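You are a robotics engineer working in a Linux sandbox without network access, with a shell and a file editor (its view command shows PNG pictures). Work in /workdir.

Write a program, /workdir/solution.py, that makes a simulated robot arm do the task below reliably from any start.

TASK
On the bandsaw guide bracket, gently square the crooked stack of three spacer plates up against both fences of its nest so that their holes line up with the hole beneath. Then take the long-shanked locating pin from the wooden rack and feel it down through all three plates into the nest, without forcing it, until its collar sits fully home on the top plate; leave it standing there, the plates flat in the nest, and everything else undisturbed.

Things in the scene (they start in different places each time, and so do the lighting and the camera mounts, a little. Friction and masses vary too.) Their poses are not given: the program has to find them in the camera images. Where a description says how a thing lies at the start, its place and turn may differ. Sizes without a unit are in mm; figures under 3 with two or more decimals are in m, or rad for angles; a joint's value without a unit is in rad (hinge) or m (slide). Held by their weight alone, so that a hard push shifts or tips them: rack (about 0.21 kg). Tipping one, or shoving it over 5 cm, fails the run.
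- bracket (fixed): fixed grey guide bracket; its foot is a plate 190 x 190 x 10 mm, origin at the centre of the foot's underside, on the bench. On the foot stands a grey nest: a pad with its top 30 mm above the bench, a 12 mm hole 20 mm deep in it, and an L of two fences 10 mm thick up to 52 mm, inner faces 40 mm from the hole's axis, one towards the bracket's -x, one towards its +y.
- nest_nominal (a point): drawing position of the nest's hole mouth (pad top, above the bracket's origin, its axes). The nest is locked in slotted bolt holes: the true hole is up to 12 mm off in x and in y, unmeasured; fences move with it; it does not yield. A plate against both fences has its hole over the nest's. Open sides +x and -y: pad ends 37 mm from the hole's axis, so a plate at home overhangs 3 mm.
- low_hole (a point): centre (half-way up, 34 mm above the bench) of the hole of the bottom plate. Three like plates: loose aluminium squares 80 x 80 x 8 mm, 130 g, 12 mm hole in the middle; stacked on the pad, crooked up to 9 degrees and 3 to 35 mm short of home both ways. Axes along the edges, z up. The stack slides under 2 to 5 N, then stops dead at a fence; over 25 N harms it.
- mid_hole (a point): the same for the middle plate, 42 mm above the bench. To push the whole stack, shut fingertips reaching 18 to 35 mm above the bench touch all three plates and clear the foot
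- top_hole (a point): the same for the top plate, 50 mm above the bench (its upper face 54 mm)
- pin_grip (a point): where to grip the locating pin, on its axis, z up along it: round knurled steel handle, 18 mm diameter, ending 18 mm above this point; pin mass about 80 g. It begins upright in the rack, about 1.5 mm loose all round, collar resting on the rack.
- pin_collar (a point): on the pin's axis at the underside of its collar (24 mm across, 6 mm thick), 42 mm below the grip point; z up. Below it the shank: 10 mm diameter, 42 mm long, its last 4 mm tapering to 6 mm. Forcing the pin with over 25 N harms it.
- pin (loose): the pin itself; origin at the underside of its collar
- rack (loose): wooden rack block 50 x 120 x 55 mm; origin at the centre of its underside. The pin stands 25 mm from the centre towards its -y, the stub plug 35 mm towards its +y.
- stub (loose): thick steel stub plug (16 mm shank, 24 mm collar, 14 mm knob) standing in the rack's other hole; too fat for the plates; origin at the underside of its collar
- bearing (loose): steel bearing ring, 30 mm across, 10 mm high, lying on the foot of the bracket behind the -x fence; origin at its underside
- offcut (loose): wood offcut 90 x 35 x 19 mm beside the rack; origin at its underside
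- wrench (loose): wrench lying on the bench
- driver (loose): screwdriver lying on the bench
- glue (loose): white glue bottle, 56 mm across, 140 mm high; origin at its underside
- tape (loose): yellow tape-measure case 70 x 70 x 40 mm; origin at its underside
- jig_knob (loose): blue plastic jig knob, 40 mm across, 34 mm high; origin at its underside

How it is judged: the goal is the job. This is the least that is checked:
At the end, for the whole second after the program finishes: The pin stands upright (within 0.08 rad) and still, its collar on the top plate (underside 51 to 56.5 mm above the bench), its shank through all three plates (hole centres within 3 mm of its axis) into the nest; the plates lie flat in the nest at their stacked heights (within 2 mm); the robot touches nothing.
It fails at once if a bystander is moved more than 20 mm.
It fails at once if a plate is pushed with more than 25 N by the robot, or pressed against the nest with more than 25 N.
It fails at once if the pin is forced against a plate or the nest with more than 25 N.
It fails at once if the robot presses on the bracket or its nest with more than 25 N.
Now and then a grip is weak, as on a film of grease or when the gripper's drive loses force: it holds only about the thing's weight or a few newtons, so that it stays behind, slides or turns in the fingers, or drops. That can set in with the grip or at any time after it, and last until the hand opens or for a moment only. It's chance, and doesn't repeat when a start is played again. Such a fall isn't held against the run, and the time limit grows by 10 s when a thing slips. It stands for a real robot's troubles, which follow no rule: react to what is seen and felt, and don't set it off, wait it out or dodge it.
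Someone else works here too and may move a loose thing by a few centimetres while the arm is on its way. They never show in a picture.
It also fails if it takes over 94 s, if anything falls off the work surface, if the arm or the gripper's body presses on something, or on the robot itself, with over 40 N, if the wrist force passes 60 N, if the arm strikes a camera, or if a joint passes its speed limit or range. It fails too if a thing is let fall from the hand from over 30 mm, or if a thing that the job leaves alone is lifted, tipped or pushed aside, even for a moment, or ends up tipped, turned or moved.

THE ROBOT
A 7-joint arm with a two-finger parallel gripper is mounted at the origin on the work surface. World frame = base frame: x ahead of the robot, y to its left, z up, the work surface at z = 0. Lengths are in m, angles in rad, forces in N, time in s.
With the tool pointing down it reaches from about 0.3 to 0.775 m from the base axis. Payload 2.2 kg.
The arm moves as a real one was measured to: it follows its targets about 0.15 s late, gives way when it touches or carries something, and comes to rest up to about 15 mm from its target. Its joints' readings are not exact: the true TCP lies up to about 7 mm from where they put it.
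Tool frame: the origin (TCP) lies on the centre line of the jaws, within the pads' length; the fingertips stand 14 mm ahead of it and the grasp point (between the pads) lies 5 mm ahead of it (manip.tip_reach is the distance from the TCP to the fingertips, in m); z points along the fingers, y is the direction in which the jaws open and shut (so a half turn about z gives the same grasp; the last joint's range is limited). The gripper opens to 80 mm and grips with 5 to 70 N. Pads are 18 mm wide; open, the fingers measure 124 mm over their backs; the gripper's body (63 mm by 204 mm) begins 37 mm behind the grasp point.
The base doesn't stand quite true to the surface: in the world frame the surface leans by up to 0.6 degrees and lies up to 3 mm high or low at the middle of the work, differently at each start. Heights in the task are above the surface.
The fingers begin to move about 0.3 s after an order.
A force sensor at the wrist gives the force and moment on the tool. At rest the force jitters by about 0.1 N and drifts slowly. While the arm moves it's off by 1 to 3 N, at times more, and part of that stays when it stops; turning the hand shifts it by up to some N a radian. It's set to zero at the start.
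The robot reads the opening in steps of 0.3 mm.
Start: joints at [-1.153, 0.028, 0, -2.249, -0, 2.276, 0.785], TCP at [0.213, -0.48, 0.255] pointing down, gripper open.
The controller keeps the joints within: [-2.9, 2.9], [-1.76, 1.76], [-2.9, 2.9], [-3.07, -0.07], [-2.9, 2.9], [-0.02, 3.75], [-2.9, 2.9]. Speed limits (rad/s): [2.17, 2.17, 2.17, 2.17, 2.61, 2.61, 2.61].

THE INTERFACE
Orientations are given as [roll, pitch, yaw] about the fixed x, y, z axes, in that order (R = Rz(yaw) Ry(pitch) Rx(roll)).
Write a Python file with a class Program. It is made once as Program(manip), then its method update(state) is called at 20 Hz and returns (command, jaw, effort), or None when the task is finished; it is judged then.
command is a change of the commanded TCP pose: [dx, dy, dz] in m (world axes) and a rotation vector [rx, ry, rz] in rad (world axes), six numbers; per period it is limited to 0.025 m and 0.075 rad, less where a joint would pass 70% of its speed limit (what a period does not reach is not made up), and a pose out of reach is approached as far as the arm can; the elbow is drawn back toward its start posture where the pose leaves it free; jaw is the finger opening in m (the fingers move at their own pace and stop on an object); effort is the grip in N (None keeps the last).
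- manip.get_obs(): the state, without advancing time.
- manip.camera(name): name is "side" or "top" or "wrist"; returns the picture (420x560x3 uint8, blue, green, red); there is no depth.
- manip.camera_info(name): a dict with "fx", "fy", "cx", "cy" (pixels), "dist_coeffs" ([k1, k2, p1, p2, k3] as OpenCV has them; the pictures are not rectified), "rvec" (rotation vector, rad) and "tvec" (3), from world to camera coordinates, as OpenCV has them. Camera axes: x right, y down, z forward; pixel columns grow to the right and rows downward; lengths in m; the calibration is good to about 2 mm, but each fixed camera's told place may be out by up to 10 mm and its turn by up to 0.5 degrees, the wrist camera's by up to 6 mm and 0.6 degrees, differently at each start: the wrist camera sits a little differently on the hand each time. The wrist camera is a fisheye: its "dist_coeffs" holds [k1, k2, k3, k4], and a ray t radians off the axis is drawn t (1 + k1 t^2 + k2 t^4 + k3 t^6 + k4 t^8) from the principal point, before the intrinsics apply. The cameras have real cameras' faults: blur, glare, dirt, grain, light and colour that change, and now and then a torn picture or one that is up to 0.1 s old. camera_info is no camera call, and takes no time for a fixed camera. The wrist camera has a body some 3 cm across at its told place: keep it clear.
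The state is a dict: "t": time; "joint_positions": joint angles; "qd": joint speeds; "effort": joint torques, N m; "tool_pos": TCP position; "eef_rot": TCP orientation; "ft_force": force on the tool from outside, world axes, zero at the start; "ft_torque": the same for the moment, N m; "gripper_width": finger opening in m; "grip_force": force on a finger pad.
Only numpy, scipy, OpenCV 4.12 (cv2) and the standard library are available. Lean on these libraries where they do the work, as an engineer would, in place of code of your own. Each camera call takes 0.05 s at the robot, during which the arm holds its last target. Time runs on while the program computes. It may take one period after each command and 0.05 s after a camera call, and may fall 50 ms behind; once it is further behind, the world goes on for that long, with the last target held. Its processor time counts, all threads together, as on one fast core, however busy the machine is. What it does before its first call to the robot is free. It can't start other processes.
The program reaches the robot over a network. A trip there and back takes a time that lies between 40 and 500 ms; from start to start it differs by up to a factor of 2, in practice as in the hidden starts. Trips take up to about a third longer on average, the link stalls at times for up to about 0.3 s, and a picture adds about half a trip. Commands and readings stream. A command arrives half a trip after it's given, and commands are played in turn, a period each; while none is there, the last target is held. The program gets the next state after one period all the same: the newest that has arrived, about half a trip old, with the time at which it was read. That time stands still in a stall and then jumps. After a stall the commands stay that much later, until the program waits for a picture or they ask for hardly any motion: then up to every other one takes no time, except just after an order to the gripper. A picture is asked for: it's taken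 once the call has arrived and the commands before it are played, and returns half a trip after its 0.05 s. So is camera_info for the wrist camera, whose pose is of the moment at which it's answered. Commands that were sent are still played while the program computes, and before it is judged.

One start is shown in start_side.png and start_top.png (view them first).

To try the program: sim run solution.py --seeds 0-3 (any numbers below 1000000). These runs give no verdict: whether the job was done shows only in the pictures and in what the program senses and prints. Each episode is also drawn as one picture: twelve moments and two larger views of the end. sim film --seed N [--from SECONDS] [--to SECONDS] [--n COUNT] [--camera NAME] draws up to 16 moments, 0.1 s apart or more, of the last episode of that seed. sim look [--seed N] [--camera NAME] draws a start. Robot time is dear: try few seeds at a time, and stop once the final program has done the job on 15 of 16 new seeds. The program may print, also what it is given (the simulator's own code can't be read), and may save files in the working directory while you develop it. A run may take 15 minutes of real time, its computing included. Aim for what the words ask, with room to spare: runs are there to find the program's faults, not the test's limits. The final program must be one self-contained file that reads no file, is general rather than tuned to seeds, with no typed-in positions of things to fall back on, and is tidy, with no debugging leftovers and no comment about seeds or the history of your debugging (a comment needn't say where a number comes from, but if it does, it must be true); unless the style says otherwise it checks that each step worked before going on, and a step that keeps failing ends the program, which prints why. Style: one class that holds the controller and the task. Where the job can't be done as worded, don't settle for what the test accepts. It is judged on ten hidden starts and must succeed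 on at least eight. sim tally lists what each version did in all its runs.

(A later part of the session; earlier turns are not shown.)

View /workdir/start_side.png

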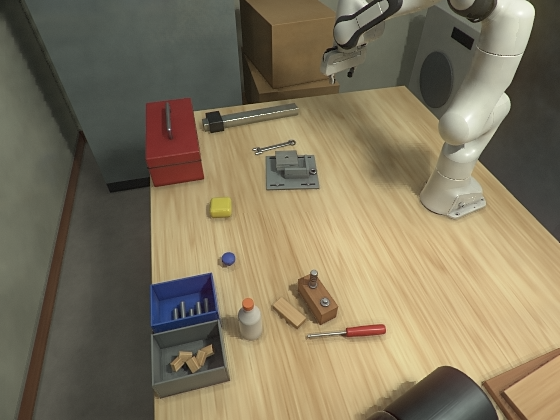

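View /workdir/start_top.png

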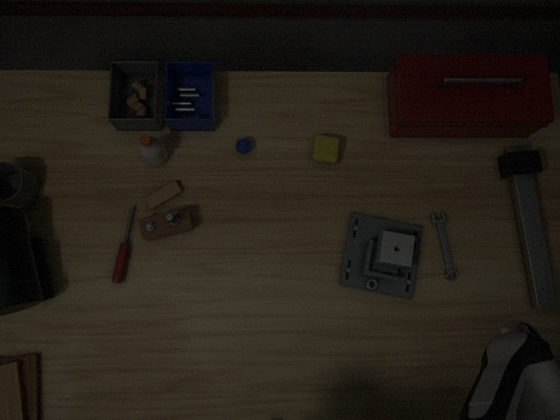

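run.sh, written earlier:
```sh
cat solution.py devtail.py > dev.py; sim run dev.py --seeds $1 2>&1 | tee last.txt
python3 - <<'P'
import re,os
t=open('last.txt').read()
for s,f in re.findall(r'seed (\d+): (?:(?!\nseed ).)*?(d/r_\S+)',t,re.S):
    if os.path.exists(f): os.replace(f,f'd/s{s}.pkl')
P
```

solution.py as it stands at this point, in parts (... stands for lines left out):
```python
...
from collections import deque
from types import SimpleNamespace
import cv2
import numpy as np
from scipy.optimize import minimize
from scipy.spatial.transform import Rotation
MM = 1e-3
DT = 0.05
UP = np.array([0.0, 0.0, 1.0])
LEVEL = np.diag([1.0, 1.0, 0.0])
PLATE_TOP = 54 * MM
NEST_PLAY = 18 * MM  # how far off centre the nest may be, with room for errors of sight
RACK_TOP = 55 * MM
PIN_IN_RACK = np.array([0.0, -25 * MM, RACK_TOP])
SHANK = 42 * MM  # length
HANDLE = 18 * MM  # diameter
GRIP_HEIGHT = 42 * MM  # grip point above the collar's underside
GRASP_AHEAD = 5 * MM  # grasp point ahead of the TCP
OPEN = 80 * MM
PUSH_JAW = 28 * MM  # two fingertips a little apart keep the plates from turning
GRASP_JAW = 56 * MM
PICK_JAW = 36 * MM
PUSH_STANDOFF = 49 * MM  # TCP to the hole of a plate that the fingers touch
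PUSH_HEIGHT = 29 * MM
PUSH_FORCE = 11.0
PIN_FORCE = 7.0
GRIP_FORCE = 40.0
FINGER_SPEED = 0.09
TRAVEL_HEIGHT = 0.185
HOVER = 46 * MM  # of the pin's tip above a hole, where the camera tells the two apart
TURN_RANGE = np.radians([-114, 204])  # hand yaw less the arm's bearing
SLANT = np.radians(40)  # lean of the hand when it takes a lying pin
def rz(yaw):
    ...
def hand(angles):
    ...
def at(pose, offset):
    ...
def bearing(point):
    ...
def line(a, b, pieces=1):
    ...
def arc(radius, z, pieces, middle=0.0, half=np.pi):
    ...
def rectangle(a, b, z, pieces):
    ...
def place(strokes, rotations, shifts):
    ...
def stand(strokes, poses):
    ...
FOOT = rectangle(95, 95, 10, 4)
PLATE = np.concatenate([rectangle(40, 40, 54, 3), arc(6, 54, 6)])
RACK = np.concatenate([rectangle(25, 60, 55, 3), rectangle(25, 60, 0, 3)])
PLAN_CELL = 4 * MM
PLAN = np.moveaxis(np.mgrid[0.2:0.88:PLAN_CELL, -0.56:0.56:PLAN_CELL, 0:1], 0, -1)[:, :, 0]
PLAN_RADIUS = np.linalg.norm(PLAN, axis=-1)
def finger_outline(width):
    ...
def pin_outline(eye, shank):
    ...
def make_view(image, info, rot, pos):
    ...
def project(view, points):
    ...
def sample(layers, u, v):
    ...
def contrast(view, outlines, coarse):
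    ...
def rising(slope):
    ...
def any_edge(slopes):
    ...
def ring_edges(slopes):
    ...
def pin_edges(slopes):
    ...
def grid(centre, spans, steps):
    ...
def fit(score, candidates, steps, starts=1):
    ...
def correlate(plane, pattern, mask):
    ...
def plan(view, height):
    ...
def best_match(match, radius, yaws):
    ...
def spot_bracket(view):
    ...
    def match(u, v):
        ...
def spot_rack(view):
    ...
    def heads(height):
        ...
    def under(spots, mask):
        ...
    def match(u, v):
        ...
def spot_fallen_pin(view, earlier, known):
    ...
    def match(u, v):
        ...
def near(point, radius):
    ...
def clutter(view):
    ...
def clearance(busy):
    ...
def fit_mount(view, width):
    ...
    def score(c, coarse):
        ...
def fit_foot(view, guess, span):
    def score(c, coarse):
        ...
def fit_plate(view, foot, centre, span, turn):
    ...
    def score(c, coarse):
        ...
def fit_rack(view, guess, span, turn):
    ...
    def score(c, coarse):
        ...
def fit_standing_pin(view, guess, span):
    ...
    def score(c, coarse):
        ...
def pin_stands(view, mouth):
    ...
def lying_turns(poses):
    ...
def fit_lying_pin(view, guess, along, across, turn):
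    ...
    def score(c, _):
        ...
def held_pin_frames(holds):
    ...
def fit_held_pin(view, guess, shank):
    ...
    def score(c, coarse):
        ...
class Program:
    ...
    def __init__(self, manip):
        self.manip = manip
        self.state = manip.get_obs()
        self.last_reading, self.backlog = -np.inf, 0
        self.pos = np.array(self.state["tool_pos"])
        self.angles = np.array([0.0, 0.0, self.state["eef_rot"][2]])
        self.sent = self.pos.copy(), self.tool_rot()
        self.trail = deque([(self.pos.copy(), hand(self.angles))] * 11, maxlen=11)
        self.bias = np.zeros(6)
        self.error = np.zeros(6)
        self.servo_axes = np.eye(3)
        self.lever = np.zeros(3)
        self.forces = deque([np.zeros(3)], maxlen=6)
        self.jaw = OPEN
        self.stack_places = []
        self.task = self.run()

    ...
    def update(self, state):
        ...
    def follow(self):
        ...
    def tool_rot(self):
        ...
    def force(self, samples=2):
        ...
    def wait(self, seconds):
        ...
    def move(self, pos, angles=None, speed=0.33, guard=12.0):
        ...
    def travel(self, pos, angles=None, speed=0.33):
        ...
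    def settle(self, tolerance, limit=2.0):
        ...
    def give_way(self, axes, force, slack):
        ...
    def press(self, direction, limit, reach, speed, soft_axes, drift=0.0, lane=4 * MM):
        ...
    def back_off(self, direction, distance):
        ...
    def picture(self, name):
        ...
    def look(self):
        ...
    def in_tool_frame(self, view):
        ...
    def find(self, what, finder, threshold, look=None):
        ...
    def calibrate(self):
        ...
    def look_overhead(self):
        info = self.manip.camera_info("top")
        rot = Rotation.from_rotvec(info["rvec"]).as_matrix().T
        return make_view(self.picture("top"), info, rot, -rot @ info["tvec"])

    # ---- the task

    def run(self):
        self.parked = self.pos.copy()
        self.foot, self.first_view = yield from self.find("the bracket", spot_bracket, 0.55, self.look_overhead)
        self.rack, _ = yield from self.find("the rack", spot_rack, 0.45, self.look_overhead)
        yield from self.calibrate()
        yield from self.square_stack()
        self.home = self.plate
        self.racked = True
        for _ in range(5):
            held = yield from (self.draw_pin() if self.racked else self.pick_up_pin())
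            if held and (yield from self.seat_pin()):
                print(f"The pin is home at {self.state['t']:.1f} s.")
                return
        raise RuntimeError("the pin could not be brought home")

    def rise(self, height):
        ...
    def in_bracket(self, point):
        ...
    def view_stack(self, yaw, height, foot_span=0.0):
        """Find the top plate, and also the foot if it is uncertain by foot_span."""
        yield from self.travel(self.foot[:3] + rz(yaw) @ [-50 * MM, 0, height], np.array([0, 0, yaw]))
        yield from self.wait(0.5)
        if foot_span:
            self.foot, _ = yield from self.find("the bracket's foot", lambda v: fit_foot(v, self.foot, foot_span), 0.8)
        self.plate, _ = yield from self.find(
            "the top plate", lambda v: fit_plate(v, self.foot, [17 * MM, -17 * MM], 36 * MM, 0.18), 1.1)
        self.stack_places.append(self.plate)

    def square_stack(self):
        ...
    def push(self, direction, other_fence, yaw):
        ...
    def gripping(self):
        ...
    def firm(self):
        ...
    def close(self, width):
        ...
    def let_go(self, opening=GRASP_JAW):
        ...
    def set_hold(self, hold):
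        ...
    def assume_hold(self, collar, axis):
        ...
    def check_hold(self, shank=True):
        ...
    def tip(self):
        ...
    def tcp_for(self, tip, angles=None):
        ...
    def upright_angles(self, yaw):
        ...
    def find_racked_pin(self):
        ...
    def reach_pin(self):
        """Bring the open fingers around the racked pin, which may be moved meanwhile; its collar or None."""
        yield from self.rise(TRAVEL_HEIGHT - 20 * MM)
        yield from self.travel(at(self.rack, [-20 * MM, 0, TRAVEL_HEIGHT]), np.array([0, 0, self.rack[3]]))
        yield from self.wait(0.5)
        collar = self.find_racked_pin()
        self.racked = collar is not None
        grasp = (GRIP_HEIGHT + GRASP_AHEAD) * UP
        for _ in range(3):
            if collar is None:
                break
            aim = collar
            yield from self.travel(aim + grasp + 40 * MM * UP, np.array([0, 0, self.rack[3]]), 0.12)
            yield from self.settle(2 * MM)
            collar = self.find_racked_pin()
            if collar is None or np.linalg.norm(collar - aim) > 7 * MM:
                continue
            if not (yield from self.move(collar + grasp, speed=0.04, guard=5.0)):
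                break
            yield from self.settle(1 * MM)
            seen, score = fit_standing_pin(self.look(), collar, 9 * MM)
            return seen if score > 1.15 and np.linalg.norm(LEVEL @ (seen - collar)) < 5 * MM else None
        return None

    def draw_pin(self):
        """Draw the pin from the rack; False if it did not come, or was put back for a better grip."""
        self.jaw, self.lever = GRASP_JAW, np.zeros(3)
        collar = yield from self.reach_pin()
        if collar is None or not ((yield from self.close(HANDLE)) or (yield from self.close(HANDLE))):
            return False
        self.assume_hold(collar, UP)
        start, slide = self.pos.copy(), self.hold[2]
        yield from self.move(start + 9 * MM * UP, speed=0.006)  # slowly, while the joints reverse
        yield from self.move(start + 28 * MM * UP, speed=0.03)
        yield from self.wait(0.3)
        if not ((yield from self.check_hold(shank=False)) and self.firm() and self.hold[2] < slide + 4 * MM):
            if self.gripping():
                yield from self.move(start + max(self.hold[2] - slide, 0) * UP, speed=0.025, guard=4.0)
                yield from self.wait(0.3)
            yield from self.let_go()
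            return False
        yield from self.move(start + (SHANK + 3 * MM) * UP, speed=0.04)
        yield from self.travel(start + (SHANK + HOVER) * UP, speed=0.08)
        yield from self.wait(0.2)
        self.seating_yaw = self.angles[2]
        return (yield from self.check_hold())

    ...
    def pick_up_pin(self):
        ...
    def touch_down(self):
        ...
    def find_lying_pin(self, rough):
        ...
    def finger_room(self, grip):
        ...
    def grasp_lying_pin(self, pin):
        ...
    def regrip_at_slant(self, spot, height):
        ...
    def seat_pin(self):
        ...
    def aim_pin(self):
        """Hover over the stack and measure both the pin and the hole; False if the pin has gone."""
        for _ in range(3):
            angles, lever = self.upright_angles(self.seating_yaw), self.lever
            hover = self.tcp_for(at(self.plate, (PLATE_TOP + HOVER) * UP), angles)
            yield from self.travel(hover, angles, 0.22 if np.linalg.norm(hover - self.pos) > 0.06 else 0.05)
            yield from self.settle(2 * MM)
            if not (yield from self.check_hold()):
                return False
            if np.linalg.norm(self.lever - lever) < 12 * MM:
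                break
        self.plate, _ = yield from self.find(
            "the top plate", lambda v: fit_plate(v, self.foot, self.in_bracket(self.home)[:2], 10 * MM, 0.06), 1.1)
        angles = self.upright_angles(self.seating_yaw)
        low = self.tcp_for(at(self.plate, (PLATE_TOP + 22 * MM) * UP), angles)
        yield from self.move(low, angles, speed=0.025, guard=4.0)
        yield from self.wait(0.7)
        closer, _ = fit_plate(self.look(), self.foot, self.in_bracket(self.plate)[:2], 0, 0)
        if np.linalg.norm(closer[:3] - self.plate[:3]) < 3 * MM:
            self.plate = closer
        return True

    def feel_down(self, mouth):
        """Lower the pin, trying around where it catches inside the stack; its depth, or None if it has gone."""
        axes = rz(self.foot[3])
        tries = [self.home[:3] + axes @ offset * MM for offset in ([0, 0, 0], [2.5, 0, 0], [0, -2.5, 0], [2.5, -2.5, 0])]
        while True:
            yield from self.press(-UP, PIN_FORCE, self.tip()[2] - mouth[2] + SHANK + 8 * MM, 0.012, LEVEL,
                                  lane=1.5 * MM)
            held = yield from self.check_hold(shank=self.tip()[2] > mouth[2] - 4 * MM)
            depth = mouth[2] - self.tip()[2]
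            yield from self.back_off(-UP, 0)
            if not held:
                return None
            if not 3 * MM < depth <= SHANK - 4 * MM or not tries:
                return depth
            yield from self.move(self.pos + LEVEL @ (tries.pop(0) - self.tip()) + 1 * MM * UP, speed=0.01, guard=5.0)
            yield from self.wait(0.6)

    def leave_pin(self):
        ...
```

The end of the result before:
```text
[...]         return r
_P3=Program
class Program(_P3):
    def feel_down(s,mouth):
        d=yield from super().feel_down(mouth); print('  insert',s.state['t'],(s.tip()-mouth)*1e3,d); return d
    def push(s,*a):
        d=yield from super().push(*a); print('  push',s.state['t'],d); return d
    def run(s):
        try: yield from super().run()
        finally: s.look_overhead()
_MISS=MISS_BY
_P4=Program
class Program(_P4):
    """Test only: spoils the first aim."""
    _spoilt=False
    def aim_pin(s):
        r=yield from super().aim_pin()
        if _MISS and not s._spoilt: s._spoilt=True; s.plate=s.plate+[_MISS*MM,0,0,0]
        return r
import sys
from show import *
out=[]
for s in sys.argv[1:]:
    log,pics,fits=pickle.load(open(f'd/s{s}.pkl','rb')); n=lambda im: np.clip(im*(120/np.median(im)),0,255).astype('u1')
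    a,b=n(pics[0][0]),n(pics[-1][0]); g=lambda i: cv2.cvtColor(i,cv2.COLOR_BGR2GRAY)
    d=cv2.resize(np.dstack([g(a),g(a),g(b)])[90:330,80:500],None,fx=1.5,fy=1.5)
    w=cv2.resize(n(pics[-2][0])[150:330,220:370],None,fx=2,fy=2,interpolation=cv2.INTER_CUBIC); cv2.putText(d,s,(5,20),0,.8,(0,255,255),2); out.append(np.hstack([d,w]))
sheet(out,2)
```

```bash
cd /workdir && bash run.sh 16,6 0.5 | grep -v -e fit_rack -e spot_rack -e push
```

```text
seed 16: ran (77.78 s, 3.31 s of it while the program computed)
  peaks (forces smoothed over 0.04 s; joint_speed as a share of its limit): {'wrist_N': 10.13, 'joint_speed': 0.71}
        4.9 fit_plate #4 [ 479.5 -113.9    0.9  -85.1] 2.07
        6.1 fit_plate #5 [ 479.4 -112.6    1.9  -74.5] 2.11
       16.8 fit_plate #7 [ 459.5 -106.3    1.4 -112.6] 2.14
       25.0 fit_plate #9 [ 460.1 -101.4    0.3 -127. ] 1.99
       36.8 fit_held_pin #13 [-1.1  0.2 -0.1  0.9 -1.4] 1.90
       39.2 fit_held_pin #14 [-0.9  0.3 -0.2 -0.6  2.7] 2.05
       45.7 spot_fallen_pin #17 [  572.     20.      0.  -1570.8] 0.28
       48.4 fit_lying_pin #18 [  565.5   -37.9    15.8 -1877.5    75.3] 1.02
       48.4 fit_lying_pin #18 [ 579.2   36.8   12.1 1669.9  -46.5] 1.68
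       50.9 fit_lying_pin #19 [ 579.9   35.    11.3 1665.6  -19.4] 1.80
       68.8 fit_held_pin #20 [-10.    0.5  11.8  36.9 905.7] 1.70
       74.7 fit_held_pin #21 [ -9.9   0.6  12.1  38.3 902.4] 1.57
       75.0 fit_plate #22 [ 456.9  -96.9    0.6 -141.8] 0.90
       75.3 fit_plate #23 [ 457.   -97.2    1.3 -135.5] 1.05
       75.7 fit_plate #24 [ 456.7  -97.6    1.3 -137.4] 0.93
       76.0 fit_plate #25 [ 456.5  -95.8   -1.8 -118.5] 1.03
    Stopped at 76.2 s: cannot make out the top plate.
seed 6: ran (91.53 s, 2.4 s of it while the program computed)
  peaks (forces smoothed over 0.04 s; joint_speed as a share of its limit): {'wrist_N': 13.88, 'joint_speed': 0.66}
        5.2 fit_plate #4 [ 525.   123.5    2.2 -112. ] 2.10
        6.4 fit_plate #5 [ 524.9  124.     2.9 -109.3] 1.98
       17.1 fit_plate #7 [498.4 127.    2.3 -95.8] 2.15
       25.3 fit_plate #9 [ 500.8  139.2    1.3 -107.3] 1.83
       36.4 fit_held_pin #13 [ 0.2  0.2  0.1 -5.4 -5.8] 1.87
       38.2 fit_held_pin #14 [ 0.3  0.2 -0.1 -3.6 -5.4] 1.82
       45.6 spot_fallen_pin #17 [ 592.    68.     0.  1396.3] 0.18
       48.3 fit_lying_pin #18 [ 596.8  123.6   17.3 1500.9   -0.4] 1.13
       48.3 fit_lying_pin #18 [ 593.7   60.    19.5 4686.8  -26.5] 1.74
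       52.0 fit_lying_pin #19 [ 594.    64.6   19.2 4714.2   -8.7] 1.55
       74.0 fit_held_pin #20 [ -6.6   0.3   5.6  32.5 868.7] 1.90
       77.7 fit_held_pin #21 [ -6.3   0.2   5.8  32.6 892. ] 1.65
       78.0 fit_plate #22 [506.2 137.7   4.1 -89.9] 1.37
       80.2 fit_plate #23 [506.6 137.9   3.7 -98.8] 1.38
       87.5 fit_held_pin #24 [ -7.7   0.7   6.2  34.7 883. ] 1.32
      insert 88.0 [  1.9  -0.3 -40. ] 0.04013621738092653
    The pin is home at 90.0 s.
2 run
```

```bash
cd /workdir && cat show.py; python3 -c "
from show import *
sheet(tiles(16,[21,22,23]) if False else [],2) if False else None
" 2>&1 | tail -2
```

```text
import pickle,sys,numpy as np,cv2
from a7 import plot
def tiles(s,idx=None,z=3,box=(190,100,390,320),only=None):
    log,pics,fits=pickle.load(open(f'd/s{s}.pkl','rb')); out=[]
    for i,(im,info,_,_,st) in enumerate(pics):
        if len(info['dist_coeffs'])!=4 or (idx and i not in idx): continue
        if only and not any(f[1]==i and f[0] in only for f in fits): continue
        B=cv2.resize(np.clip(im*(130/np.median(im[100:320,120:440])),0,255).astype('u1'),None,fx=z,fy=z,interpolation=cv2.INTER_CUBIC)
        for f,c in zip([f for f in fits if f[1]==i and f[3] is not None],[(0,255,0),(0,0,255),(255,255,0),(255,0,255)]*4):
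            for a,b in zip(f[3][0].ravel(),f[3][1].ravel()): cv2.circle(B,(int((a+.5)*z),int((b+.5)*z)),1 if z>3 else 0,c,-1)
        B=B[box[1]*z:box[3]*z,box[0]*z:box[2]*z].copy(); cv2.putText(B,'s%s #%d %.1f'%(s,i,st['t']),(5,20),0,.7,(255,0,0),2); out.append(B)
    return out
def sheet(out,n,name='m.png'):
    out=out+[out[0]*0]*(-len(out)%n); cv2.imwrite(name,np.vstack([np.hstack(out[k:k+n]) for k in range(0,len(out),n)]))
def trace(s,t0=0,t1=200):
    log=[l for l in pickle.load(open(f'd/s{s}.pkl','rb'))[0] if t0<=l[0]['t']<=t1]
    F=np.array([l[0]['ft_force'] for l in log]);E=np.array([l[4] for l in log])*1e3;P=np.array([l[0]['tool_pos'] for l in log])*1e3
    ims=[plot(F.T,lim=15),plot(E.T[:3]*2,lim=15),plot(E.T[3:],lim=40),plot([(P[:,2]-110)/4,[l[0]['gripper_width']*250 for l in log],[l[0]['grip_force']/2 for l in log]])]
    im=np.vstack(ims); T=np.array([l[0]['t'] for l in log])
    for t in range(int(T[0])+1,int(T[-1])+1,2 if T[-1]-T[0]>30 else 1):
        x=int(np.searchsorted(T,t)/len(T)*1900); cv2.putText(im,str(t),(x,795),0,.4,(0,0,0)); im[::6,min(x,1899)]=150
    return im
```

```bash
cd /workdir && python3 -c "
from show import *
sheet(tiles(16,[21,22,23],box=(140,60,420,340),z=2)+tiles(6,[21,22,23],box=(140,60,420,340),z=2),3)"
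```

View /workdir/m.png

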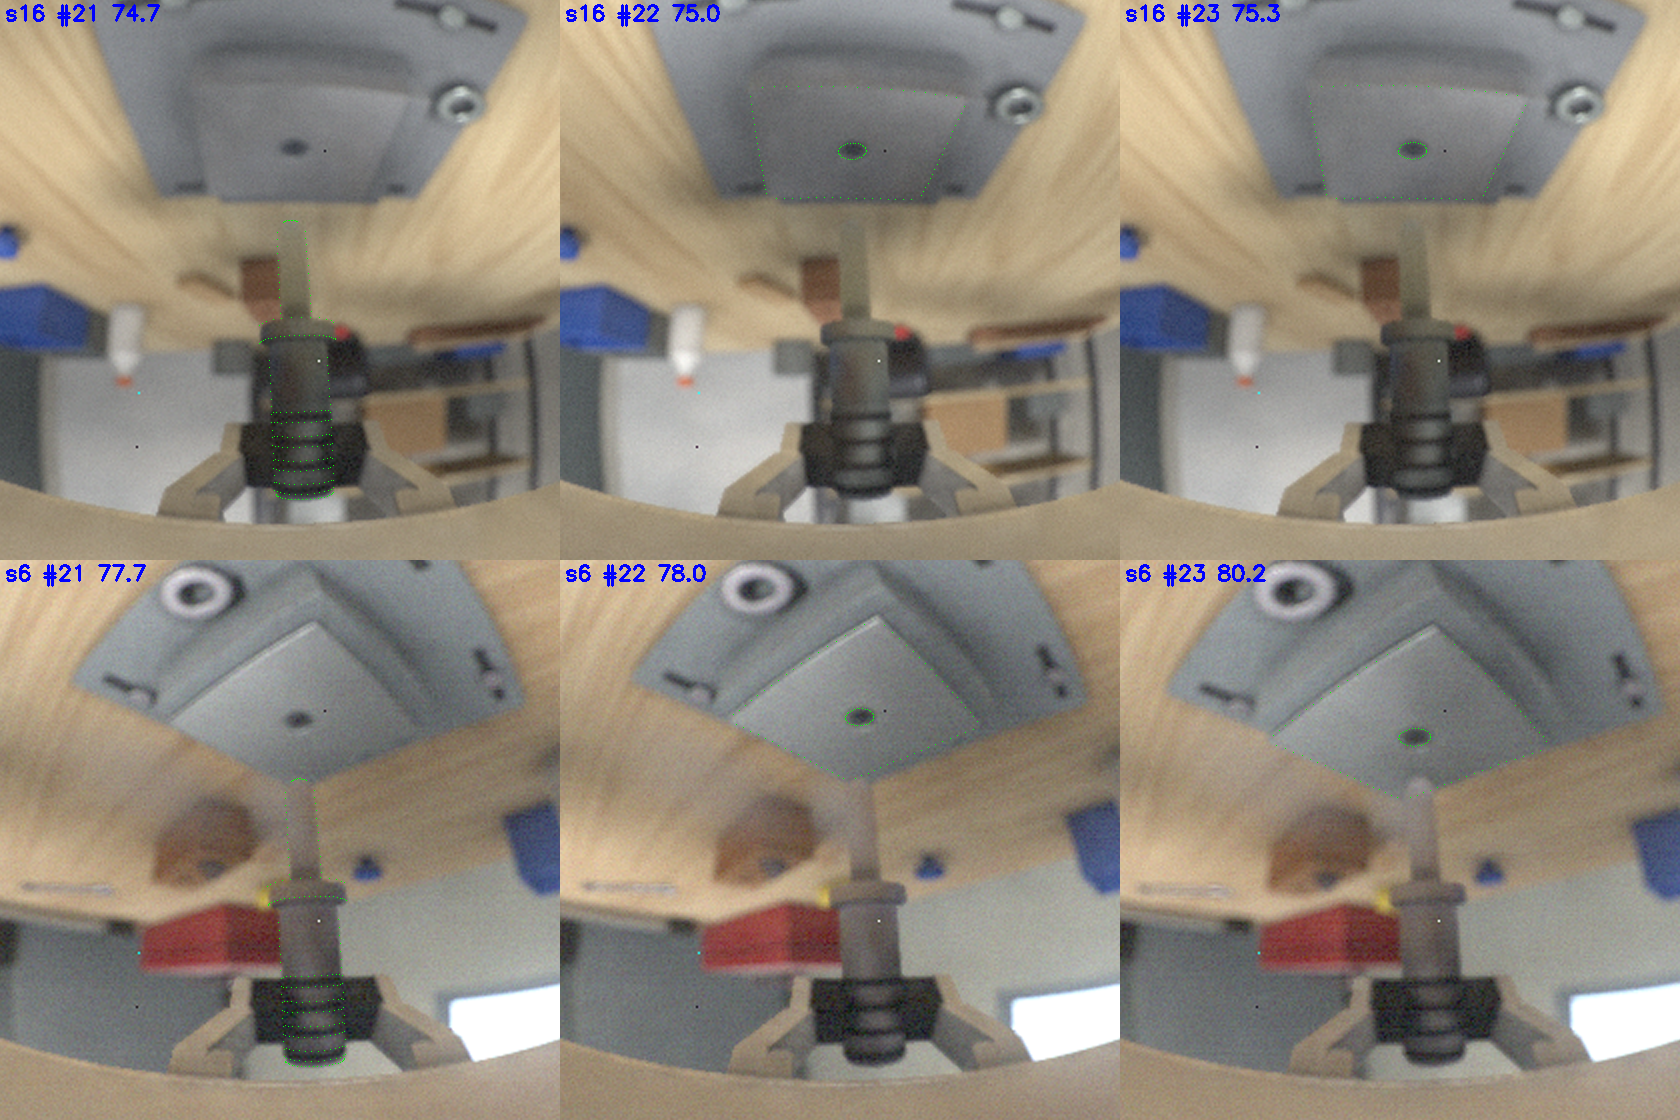

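```bash
cd /workdir && python3 - <<'P'
s=open('solution.py').read()
def rep(a,b):
    global s
    assert s.count(a)==1,a
    s=s.replace(a,b)
rep('''        self.plate, _ = yield from self.find(
            "the top plate", lambda v: fit_plate(v, self.foot, self.in_bracket(self.home)[:2], 10 * MM, 0.06), 1.1)
''','''        sure = 0.4 + 0.7 * np.cos(self.angles[1])  # the edges are fainter from a leaning hand
        self.plate, _ = yield from self.find(
            "the top plate", lambda v: fit_plate(v, self.foot, self.in_bracket(self.home)[:2], 10 * MM, 0.06), sure)
''')
rep('''        tries = [self.home[:3] + axes @ offset * MM for offset in ([0, 0, 0], [2.5, 0, 0], [0, -2.5, 0], [2.5, -2.5, 0])]
''','''        tries = [self.home[:3] + axes @ [x, y, 0] * MM for y in (0, -2.5) for x in (0, 2.5)]
''')
rep('''        self.stack_places = []
        self.task''','''        self.gripped_width = HANDLE
        self.parked = self.pos.copy()
        self.lens = self.mount_rot = self.mount_pos = None
        self.first_view = self.foot = self.rack = None
        self.plate = self.home = None  # the top plate as last seen, and as it lay when squared
        self.stack_places = []
        self.racked = True
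        self.hold = self.seating_yaw = None
        self.task''')
rep('''    def run(self):
        self.parked = self.pos.copy()
''','''    def run(self):
''')
rep('''        self.home = self.plate
        self.racked = True
''','''        self.home = self.plate
''')
open('solution.py','w').write(s)
P
awk 'length>120{print FILENAME": "FNR": "length}' solution.py; python3 -m pyflakes solution.py 2>&1 | head; python3 - <<'P'
import re,ast
s=open('/workdir/solution.py').read()
t=ast.parse(s)
names=[n.name for n in ast.walk(t) if isinstance(n,ast.FunctionDef)]+re.findall(r'^([A-Z_]+) =',s,re.M)
print([n for n in names if len(re.findall(r'\b'+n+r'\b',s))<2])
P
cp solution.py final_candidate1.py; sim tally
```

```text
['__init__']
version 1, p0.py: 2 runs, on seeds 0-1; peak wrist force 0 N, highest fall 0 mm, largest shift of a thing to be left alone 0 mm
version 2, p1.py: 2 runs, on seeds 0-1; peak wrist force 2 N, highest fall 0 mm, largest shift of a thing to be left alone 0 mm
version 3, dev.py: 2 runs, on seeds 0-1; peak wrist force 10 N, highest fall 36 mm, largest shift of a thing to be left alone 8 mm
version 4, dev.py: 4 runs, on seeds 2-5; peak wrist force 11 N, highest fall 0 mm, largest shift of a thing to be left alone 2 mm
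version 5, dev.py: 2 runs, on seeds 6-7; peak wrist force 27 N, highest fall 71 mm, largest shift of a thing to be left alone 1 mm
version 6, dev.py: 6 runs, on seeds 8-13; peak wrist force 11 N, highest fall 0 mm, largest shift of a thing to be left alone 2 mm
version 7, dev.py: 4 runs, on seeds 23,61,69,87; peak wrist force 12 N, highest fall 0 mm, largest shift of a thing to be left alone 2 mm
version 8, dev.py: 1 runs, on seeds 14; peak wrist force 10 N, highest fall 0 mm, largest shift of a thing to be left alone 2 mm
version 9, dev.py: 1 runs, on seeds 15; peak wrist force 10 N, highest fall 0 mm, largest shift of a thing to be left alone 1 mm
version 10, dev.py: 2 runs, on seeds 6,16; peak wrist force 12 N, highest fall 80 mm, largest shift of a thing to be left alone 2 mm
version 11, dev.py: 1 runs, on seeds 17; peak wrist force 10 N, highest fall 14 mm, largest shift of a thing to be left alone 2 mm
version 12, dev.py: 2 runs, on seeds 6,16; peak wrist force 14 N, highest fall 79 mm, largest shift of a thing to be left alone 2 mm
The program as it stands hasn't run.
```

```bash
cd /workdir && python3 - <<'P'
import pickle,numpy as np
np.set_printoptions(precision=1,suppress=True,linewidth=220)
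from scipy.spatial.transform import Rotation as R
for s in [8,9,10,11,12,13,14,15,16,6,17,23,61,69,87]:
    log,pics,fits=pickle.load(open(f'd/s{s}.pkl','rb'))
    j=np.array([l[5] for l in log]); i0=np.argmax(j==0)
    P=np.array([l[0]['tool_pos'] for l in log]); Rr=[R.from_euler('xyz',l[0]['eef_rot']) for l in log]
    tip=np.array([p+r.apply([0,0,.07]) for p,r in zip(P,Rr)])
    i1=i0+np.argmax(P[i0:,2]>P[i0,2]+.040)
    d=(tip[i0:i1]-tip[i0])@Rr[i0].as_matrix()*1e3
    sp=[f for f in fits if f[0]=='fit_standing_pin' and pics[f[1]][4]['t']<=log[i0][0]['t']+.1][-1]
    off=(sp[2][0]-P[i0])@Rr[i0].as_matrix()*1e3
    F=np.array([l[0]['ft_force'] for l in log[i0:i1]]); F=(F-F[:4].mean(0))@Rr[i0].as_matrix()
    k=np.linspace(20,len(d)-1,8).astype(int)
    print(s,'pin off',off[:2],'dx',d[k,0],'dy',d[k,1],'F',abs(F[:,:2]).max(0))
P
```

```text
8 pin off [  1.5 -58.6] dx [1.  1.1 2.2 3.5 4.3 2.3 0.2 0.4] dy [ 0.3  0.3  0.7  1.2  1.6  0.7 -0.  -0.1] F [1.1 0.6]
9 pin off [ -0.  -59.2] dx [ 0.  -0.  -0.   2.7  2.5  0.3 -0.6 -0.8] dy [ 0.   0.   0.   1.3  1.3  0.4 -0.1 -0.3] F [0.9 1.2]
10 pin off [  3.4 -54.7] dx [-0.1 -0.  -0.   2.3 -0.  -0.1 -1.8 -1.7] dy [-0.1 -0.1 -0.1  1.2 -0.3 -0.4 -1.3 -1.3] F [0.7 1.2]
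11 pin off [  0.8 -58.9] dx [ 0.  -0.   0.6  0.8 -0.3 -0.6 -1.2 -0.3] dy [0.5 0.7 0.4 0.3 0.5 0.4 0.7 0.2] F [0.7 0.8]
12 pin off [  2.9 -47.6] dx [-0.  -0.2 -0.4 -0.4  0.1  1.7 -0.9 -1.3] dy [ 0.   0.1  0.1  0.1 -0.  -0.4  0.2  0.4] F [1.  0.8]
13 pin off [  0.6 -59.3] dx [ 0.2  0.3  0.5  2.4  2.2  0.7  0.  -0.4] dy [-0.4 -0.4 -0.4 -2.2 -2.  -0.5  0.   0.5] F [1.1 0.8]
14 pin off [  0.6 -59.5] dx [ 0.1  0.3  1.4  2.8  3.3  1.3  0.  -0.3] dy [ 0.2 -0.3 -0.2  0.6  0.7  0.2 -0.2 -0.3] F [0.9 1. ]
15 pin off [ -0.8 -60. ] dx [-0.  -0.   0.1  2.6 -0.6 -0.9 -1.3 -1.2] dy [ 0.   0.   0.2  0.2 -0.2 -0.3 -0.2 -0.4] F [0.9 1.1]
16 pin off [  1.2 -59.7] dx [ 0.7  0.7  1.3  3.   3.8  1.8  0.2 -0.1] dy [-0.4 -0.4 -0.1 -1.1 -1.2 -0.5 -0.1  0.2] F [1.3 0.9]
6 pin off [  8.9 -54.3] dx [ 0.5  0.6  1.5  3.4  4.7  1.8 -0.2 -0.2] dy [ 0.4  0.4  0.3  1.2  1.7  0.6  0.2 -0.2] F [1.2 0.8]
17 pin off [ -0.1 -58.8] dx [-0.2 -0.2 -0.2  2.1  2.2  0.3 -1.1 -1.1] dy [ 0.2  0.2  0.4  1.6  2.3  0.2 -0.4 -0.8] F [1.1 1. ]
23 pin off [  0.5 -58.8] dx [ 0.   0.   0.3  1.6  0.8 -0.7 -1.6 -0.8] dy [0.5 0.6 0.9 0.4 0.3 0.3 0.6 0.2] F [0.7 1.4]
61 pin off [  0.9 -59.8] dx [ 0.4  0.4  1.5  3.7  2.5  1.2 -0.2 -0.5] dy [-0.1 -0.1 -0.4 -1.  -0.7 -0.1  0.1 -0.1] F [1.3 0.8]
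69 pin off [ -0.4 -59.7] dx [ 0.1  0.2  1.2  0.  -0.2  0.3 -2.  -2.1] dy [ 0.1  0.1 -0.1 -0.1 -0.1 -0.2 -0.2 -0.2] F [0.8 0.8]
87 pin off [ -1.7 -57.9] dx [ 1.   1.   1.9  3.1  2.   1.9 -0.1  1. ] dy [-0.2 -0.2  0.4 -0.1  0.2  0.1  0.5  0.1] F [1.5 0.8]
```

```bash
cd /workdir && python3 - <<'P'
s=open('solution.py').read()
def rep(a,b):
    global s
    assert s.count(a)==1,a
    s=s.replace(a,b)
rep('''            if not (yield from self.move(collar + grasp, speed=0.04, guard=5.0)):
                break
            yield from self.settle(1 * MM)
''','''            if not (yield from self.move(collar + grasp - 8 * MM * UP, speed=0.04, guard=5.0)):
                break
            yield from self.wait(0.3)
            # The hand swerves when its joints reverse; rising to the grip gets that over before the pin is held.
            yield from self.move(collar + grasp, speed=0.015, guard=5.0)
            yield from self.settle(1 * MM)
''')
rep('''        yield from self.move(start + 9 * MM * UP, speed=0.006)  # slowly, while the joints reverse
''','''        yield from self.move(start + 6 * MM * UP, speed=0.008)
''')
open('solution.py','w').write(s)
P
cat > lift.py <<'P'
import pickle,sys,numpy as np
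np.set_printoptions(precision=1,suppress=True,linewidth=220)
from scipy.spatial.transform import Rotation as R
for s in sys.argv[1:]:
    log,pics,fits=pickle.load(open(f'd/s{s}.pkl','rb'))
    j=np.array([l[5] for l in log]); i0=np.argmax(j==0)
    P=np.array([l[0]['tool_pos'] for l in log]); Rr=[R.from_euler('xyz',l[0]['eef_rot']) for l in log]
    tip=np.array([p+r.apply([0,0,.07]) for p,r in zip(P,Rr)])
    i1=i0+np.argmax(P[i0:,2]>P[i0,2]+.040)
    d=(tip[i0-70:i1]-tip[i0])@Rr[i0].as_matrix()*1e3
    print(s,'t',log[i0][0]['t'],'max',abs(d[70:,:2]).max(0)); print(d[::5].T)
P
bash run.sh 6,8,16 | grep -v -e fit_rack -e spot_rack -e push -e fit_plate; python3 lift.py 6 8 16; sim tally | tail -2
```

```text
seed 6: ran (57.44 s, 1.59 s of it while the program computed)
  peaks (forces smoothed over 0.04 s; joint_speed as a share of its limit): {'wrist_N': 10.77, 'joint_speed': 0.48}
       39.2 fit_held_pin #13 [  1.2   0.1  -0.8  -4.5 -14.6] 1.83
       41.2 fit_held_pin #14 [  1.2   0.1  -0.9  -1.2 -23.2] 1.84
       43.8 fit_held_pin #15 [  1.5   0.3  -1.1  -1.8 -18.9] 2.04
       53.5 fit_held_pin #18 [ 2.   0.1 -1.2  3.4  1.3] 1.86
      insert 54.0 [  1.7   1.5 -42.6] 0.042691060946273236
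    The pin is home at 56.0 s.
seed 8: ran (55.89 s, 1.43 s of it while the program computed)
  peaks (forces smoothed over 0.04 s; joint_speed as a share of its limit): {'wrist_N': 10.34, 'joint_speed': 0.46}
       37.9 fit_held_pin #13 [  0.1  -0.1  -0.2  -8.4 -11.2] 2.07
       39.9 fit_held_pin #14 [  0.6  -0.1  -0.7  -8.7 -10.3] 2.05
       42.8 fit_held_pin #15 [ 0.9 -0.1 -1.1 -8.7 -9.5] 1.93
       52.0 fit_held_pin #18 [  1.1   0.   -1.  -17.1  -3.6] 1.74
      insert 52.475 [  0.2  -0.  -42.5] 0.04259392923435603
    The pin is home at 54.4 s.
seed 16: ran (56.35 s, 1.75 s of it while the program computed)
  peaks (forces smoothed over 0.04 s; joint_speed as a share of its limit): {'wrist_N': 10.15, 'joint_speed': 0.58}
       38.8 fit_held_pin #13 [-1.6 -0.   0.9 -3.8 -5.3] 1.92
       40.8 fit_held_pin #14 [-1.7 -0.   1.  -3.  -0. ] 2.07
       43.5 fit_held_pin #15 [-1.6 -0.   1.  -2.6  2.9] 1.96
       52.5 fit_held_pin #18 [-1.4  0.1  0.8  4.2 -5.1] 1.60
      insert 52.9417 [ -0.8   1.1 -41.7] 0.04171010838249822
    The pin is home at 54.9 s.
3 run
6 t 35.6667 max [1.9 0.5]
[[ -3.1  -3.1  -2.9  -1.1  -0.1  -0.6  -0.6   1.9   2.3   2.7   4.1   1.4   0.4   0.7   0.   -0.5  -0.9  -1.3  -1.3  -1.3  -1.9  -1.6  -1.4  -1.5  -1.   -0.7  -0.8  -1.   -1.1  -0. ]
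 [ -1.2  -1.   -0.7  -0.3   0.1  -0.1  -0.1   0.6   0.7   0.8   1.1   0.4   0.1   0.1   0.   -0.2  -0.3  -0.3  -0.4  -0.4  -0.4  -0.4  -0.4  -0.3  -0.3  -0.3  -0.2  -0.3  -0.2  -0.1]
 [-25.2 -15.1  -5.5   1.9   3.3   4.4   5.9   4.2   3.9   3.1  -0.    0.7   0.4  -0.5   0.   -0.1  -0.3  -0.2  -0.3  -0.2  -0.5  -2.5  -4.5  -5.6  -9.7 -18.2 -25.4 -28.2 -28.2 -32.9]]
8 t 34.4417 max [0.8 0.3]
[[ -3.   -2.7  -2.8  -2.7  -0.8   0.6   0.2   2.    3.3   3.3   3.9   4.3   2.    0.9   0.   -0.4  -0.4  -0.5  -0.5  -0.5  -0.8  -0.6  -0.6  -0.5  -0.1  -0.1  -0.2  -0.4  -0.5   0.3]
 [ -0.5  -0.6  -0.5  -0.9  -0.2   0.4   0.1   0.9   1.3   1.3   1.6   1.6   0.8   0.4   0.   -0.1  -0.2  -0.1  -0.1  -0.2  -0.3  -0.2  -0.2  -0.2  -0.1  -0.1  -0.   -0.1  -0.1   0.1]
 [-27.4 -17.4  -7.3   1.9   6.4   6.    7.    5.4   4.3   4.3   2.7   0.6   1.7   0.3   0.    0.3   0.4   0.4   0.4   0.3  -0.2  -2.4  -4.2  -5.3 -10.3 -19.  -25.8 -28.2 -28.2 -33.6]]
16 t 34.85 max [1.7 0.7]
[[ -3.5  -3.5  -3.3  -2.1  -0.4   0.   -0.7   0.6   1.6   2.1   3.5   1.4   0.6   0.7   0.   -0.5  -0.9  -1.2  -1.3  -1.4  -1.7  -1.5  -1.4  -1.4  -1.   -0.8  -0.9  -1.2  -1.2  -0.9  -0.8  -0.2]
 [  1.2   0.8   1.    0.3   0.1  -0.2   0.1  -0.3  -0.7  -0.7  -1.1  -0.5  -0.2  -0.2   0.    0.2   0.3   0.3   0.3   0.4   0.7   0.5   0.5   0.4   0.4   0.3   0.3   0.4   0.4   0.2   0.3   0.2]
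 [-28.3 -17.5  -8.4   0.5   4.3   4.1   5.5   4.8   3.9   3.2   0.6   0.5   0.2  -0.3   0.   -0.5  -0.3  -0.4  -0.4  -0.4  -0.9  -2.9  -4.8  -6.  -10.8 -18.7 -25.7 -26.2 -26.2 -28.1 -28.4 -37. ]]
version 13, dev.py: 3 runs, on seeds 6,8,16; peak wrist force 11 N, highest fall 0 mm, largest shift of a thing to be left alone 0 mm
The program as it stands hasn't run.
```

```bash
cd /workdir && md5sum solution.py && sim run solution.py --seeds 200-203 2>&1
```

```text
67a411f8608bf1983c6db93480dc8821  solution.py
seed 200: ran (57.98 s, 1.98 s of it while the program computed)
  peaks (forces smoothed over 0.04 s; joint_speed as a share of its limit): {'wrist_N': 11.06, 'joint_speed': 0.5}
  printed:
    The pin is home at 56.6 s.
seed 201: ran (57.59 s, 1.6 s of it while the program computed)
  peaks (forces smoothed over 0.04 s; joint_speed as a share of its limit): {'wrist_N': 10.59, 'joint_speed': 0.48}
  printed:
    The pin is home at 56.2 s.
seed 202: ran (58.97 s, 2.08 s of it while the program computed)
  peaks (forces smoothed over 0.04 s; joint_speed as a share of its limit): {'wrist_N': 10.29, 'joint_speed': 0.48}
  printed:
    The pin is home at 57.6 s.
seed 203: ran (57.36 s, 1.71 s of it while the program computed)
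  peaks (forces smoothed over 0.04 s; joint_speed as a share of its limit): {'wrist_N': 10.19, 'joint_speed': 0.49}
  printed:
    The pin is home at 56.0 s.
seed 200 drawn, picture: /workdir/pics/film_36_200.png
seed 201 drawn, picture: /workdir/pics/film_36_201.png
seed 202 drawn, picture: /workdir/pics/film_36_202.png
seed 203 drawn, picture: /workdir/pics/film_36_203.png
4 run
```

View /workdir/pics/film_36_200.png

```bash
cd /workdir && sim run solution.py --seeds 204-209 2>&1 | grep -v printed; sim tally | tail -2
```

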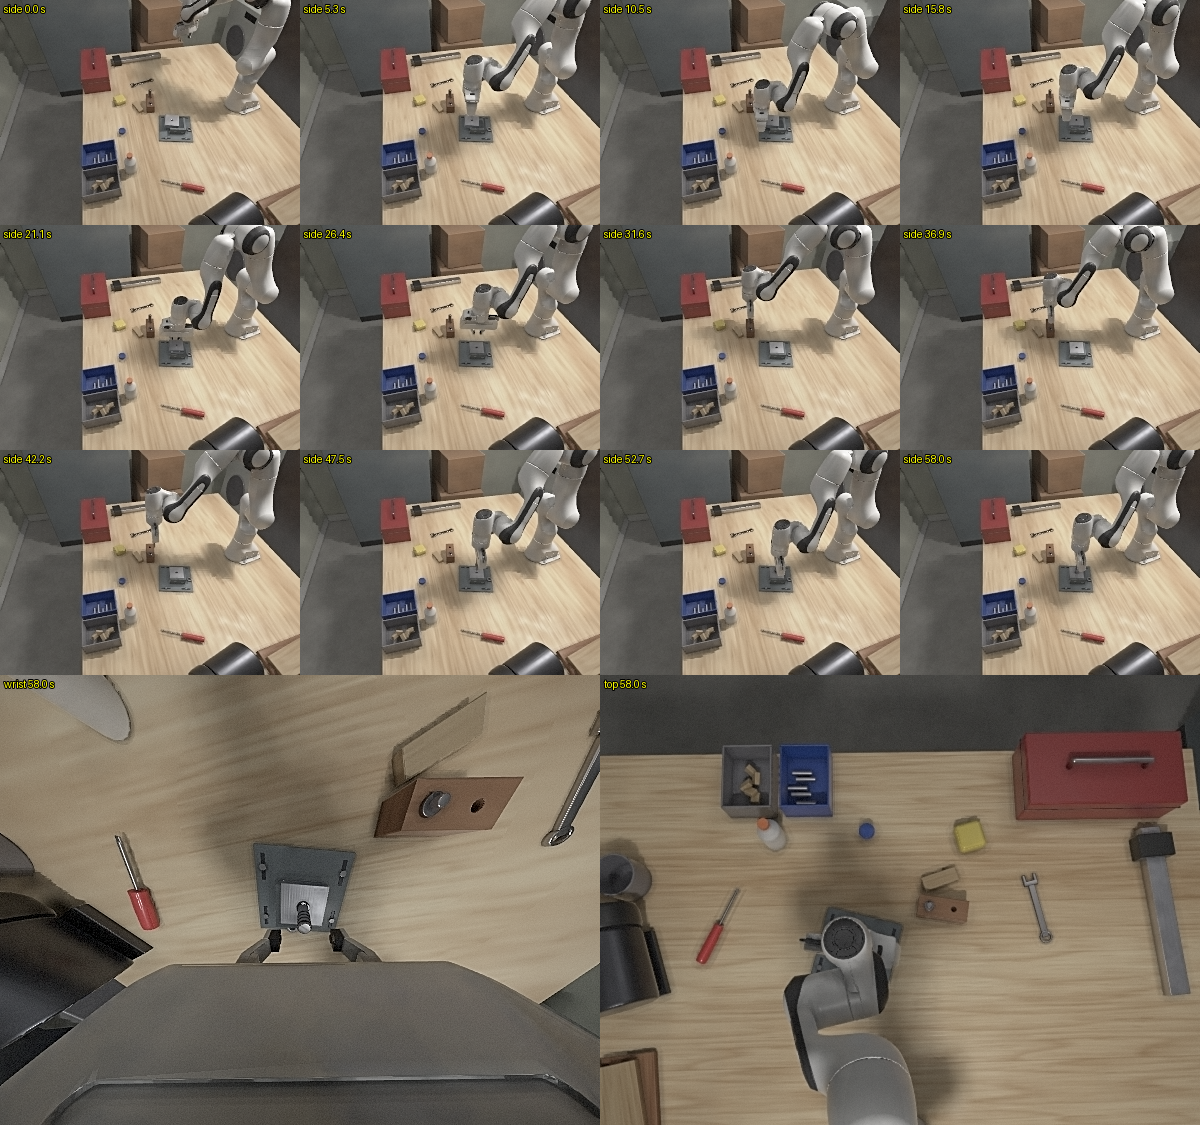

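```text
seed 204: ran (58.98 s, 2.05 s of it while the program computed)
  peaks (forces smoothed over 0.04 s; joint_speed as a share of its limit): {'wrist_N': 10.61, 'joint_speed': 0.48}
    The pin is home at 57.7 s.
seed 205: ran (58.03 s, 2.17 s of it while the program computed)
  peaks (forces smoothed over 0.04 s; joint_speed as a share of its limit): {'wrist_N': 10.38, 'joint_speed': 0.47}
    The pin is home at 56.7 s.
seed 206: ran (56.49 s, 1.85 s of it while the program computed)
  peaks (forces smoothed over 0.04 s; joint_speed as a share of its limit): {'wrist_N': 10.48, 'joint_speed': 0.46}
    The pin is home at 55.2 s.
seed 207: ran (56.58 s, 2.0 s of it while the program computed)
  peaks (forces smoothed over 0.04 s; joint_speed as a share of its limit): {'wrist_N': 10.69, 'joint_speed': 0.49}
    The pin is home at 55.2 s.
seed 208: ran (55.94 s, 1.67 s of it while the program computed)
  peaks (forces smoothed over 0.04 s; joint_speed as a share of its limit): {'wrist_N': 10.05, 'joint_speed': 0.46}
    The pin is home at 54.6 s.
seed 209: ran (54.37 s, 1.77 s of it while the program computed)
  peaks (forces smoothed over 0.04 s; joint_speed as a share of its limit): {'wrist_N': 10.9, 'joint_speed': 0.57}
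    The pin is home at 53.0 s.
seed 204 drawn, picture: /workdir/pics/film_42_204.png
seed 205 drawn, picture: /workdir/pics/film_42_205.png
seed 206 drawn, picture: /workdir/pics/film_42_206.png
seed 207 drawn, picture: /workdir/pics/film_42_207.png
seed 208 drawn, picture: /workdir/pics/film_42_208.png
seed 209 drawn, picture: /workdir/pics/film_42_209.png
6 run
version 13, dev.py: 3 runs, on seeds 6,8,16; peak wrist force 11 N, highest fall 0 mm, largest shift of a thing to be left alone 0 mm
version 14, solution.py as it stands: 10 runs, on seeds 200-209; peak wrist force 11 N, highest fall 0 mm, largest shift of a thing to be left alone 0 mm
```

```bash
cd /workdir && sim run solution.py --seeds 210-215 2>&1 | grep -v printed; sim tally | tail -1; python3 - <<'P'
import cv2,glob,numpy as np
t=[]
for s in range(200,216):
    im=cv2.imread(sorted(glob.glob(f'pics/film_*_{s}.png'))[-1]); w=im[675:,:600][165:285,240:370]
    w=cv2.resize(np.clip(w*(120/np.median(w)),0,255).astype('u1'),None,fx=3,fy=3,interpolation=cv2.INTER_CUBIC); cv2.putText(w,str(s),(5,22),0,.8,(0,255,255),2); t.append(w)
cv2.imwrite('m.png',np.vstack([np.hstack(t[k:k+4]) for k in range(0,16,4)]))
P
```

View /workdir/m.png

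```text
seed 210: ran (56.99 s, 1.76 s of it while the program computed)
  peaks (forces smoothed over 0.04 s; joint_speed as a share of its limit): {'wrist_N': 10.1, 'joint_speed': 0.54}
    The pin is home at 55.7 s.
seed 211: ran (56.32 s, 1.66 s of it while the program computed)
  peaks (forces smoothed over 0.04 s; joint_speed as a share of its limit): {'wrist_N': 10.24, 'joint_speed': 0.46}
    The pin is home at 55.0 s.
seed 212: ran (56.6 s, 1.79 s of it while the program computed)
  peaks (forces smoothed over 0.04 s; joint_speed as a share of its limit): {'wrist_N': 11.56, 'joint_speed': 0.6}
    The pin is home at 55.3 s.
seed 213: ran (58.74 s, 1.81 s of it while the program computed)
  peaks (forces smoothed over 0.04 s; joint_speed as a share of its limit): {'wrist_N': 10.61, 'joint_speed': 0.57}
    The pin is home at 57.4 s.
seed 214: ran (57.93 s, 1.43 s of it while the program computed)
  peaks (forces smoothed over 0.04 s; joint_speed as a share of its limit): {'wrist_N': 10.52, 'joint_speed': 0.44}
    The pin is home at 56.6 s.
seed 215: ran (55.98 s, 1.54 s of it while the program computed)
  peaks (forces smoothed over 0.04 s; joint_speed as a share of its limit): {'wrist_N': 10.55, 'joint_speed': 0.46}
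    The pin is home at 54.6 s.
seed 210 drawn, picture: /workdir/pics/film_48_210.png
seed 211 drawn, picture: /workdir/pics/film_48_211.png
seed 212 drawn, picture: /workdir/pics/film_48_212.png
seed 213 drawn, picture: /workdir/pics/film_48_213.png
seed 214 drawn, picture: /workdir/pics/film_48_214.png
seed 215 drawn, picture: /workdir/pics/film_48_215.png
6 run
version 14, solution.py as it stands: 16 runs, on seeds 200-215; peak wrist force 12 N, highest fall 0 mm, largest shift of a thing to be left alone 0 mm
```

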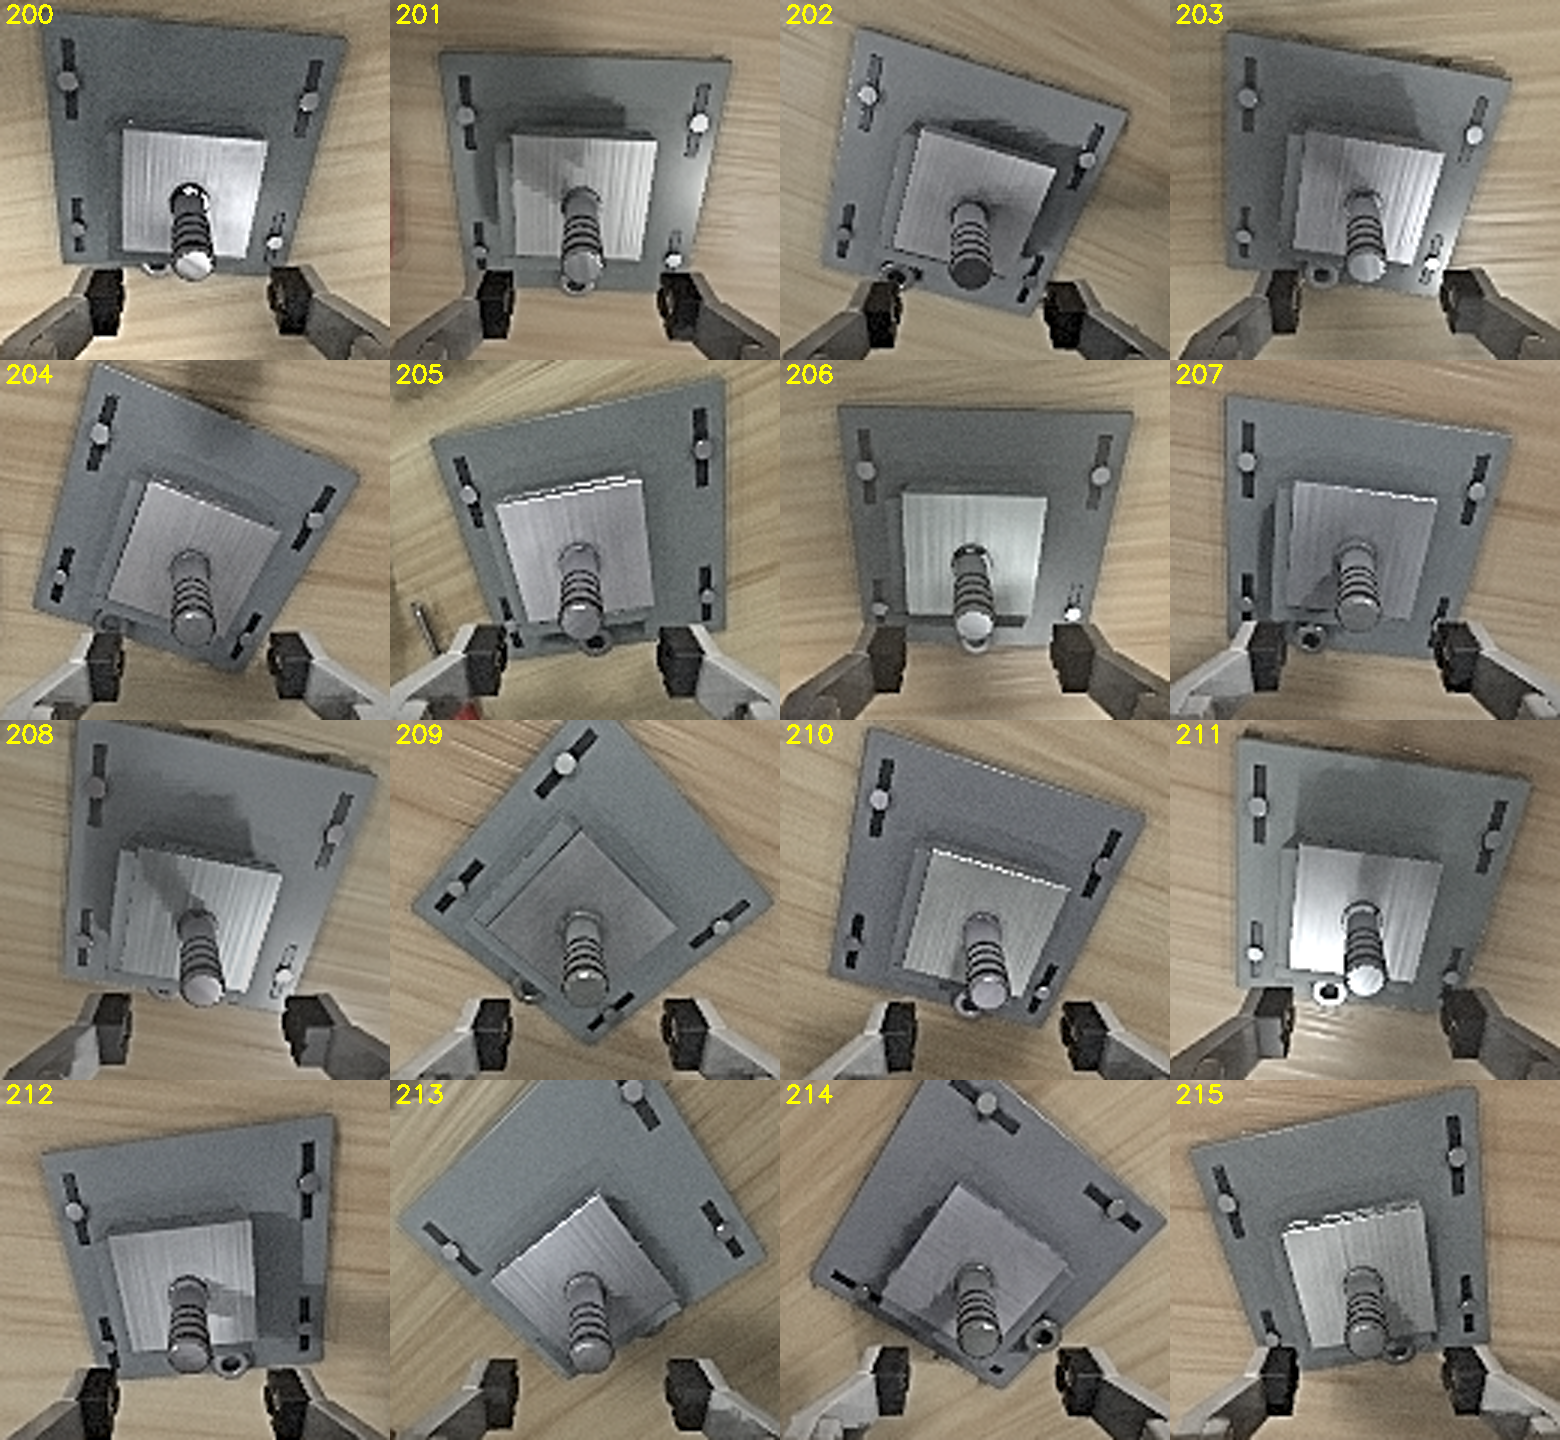

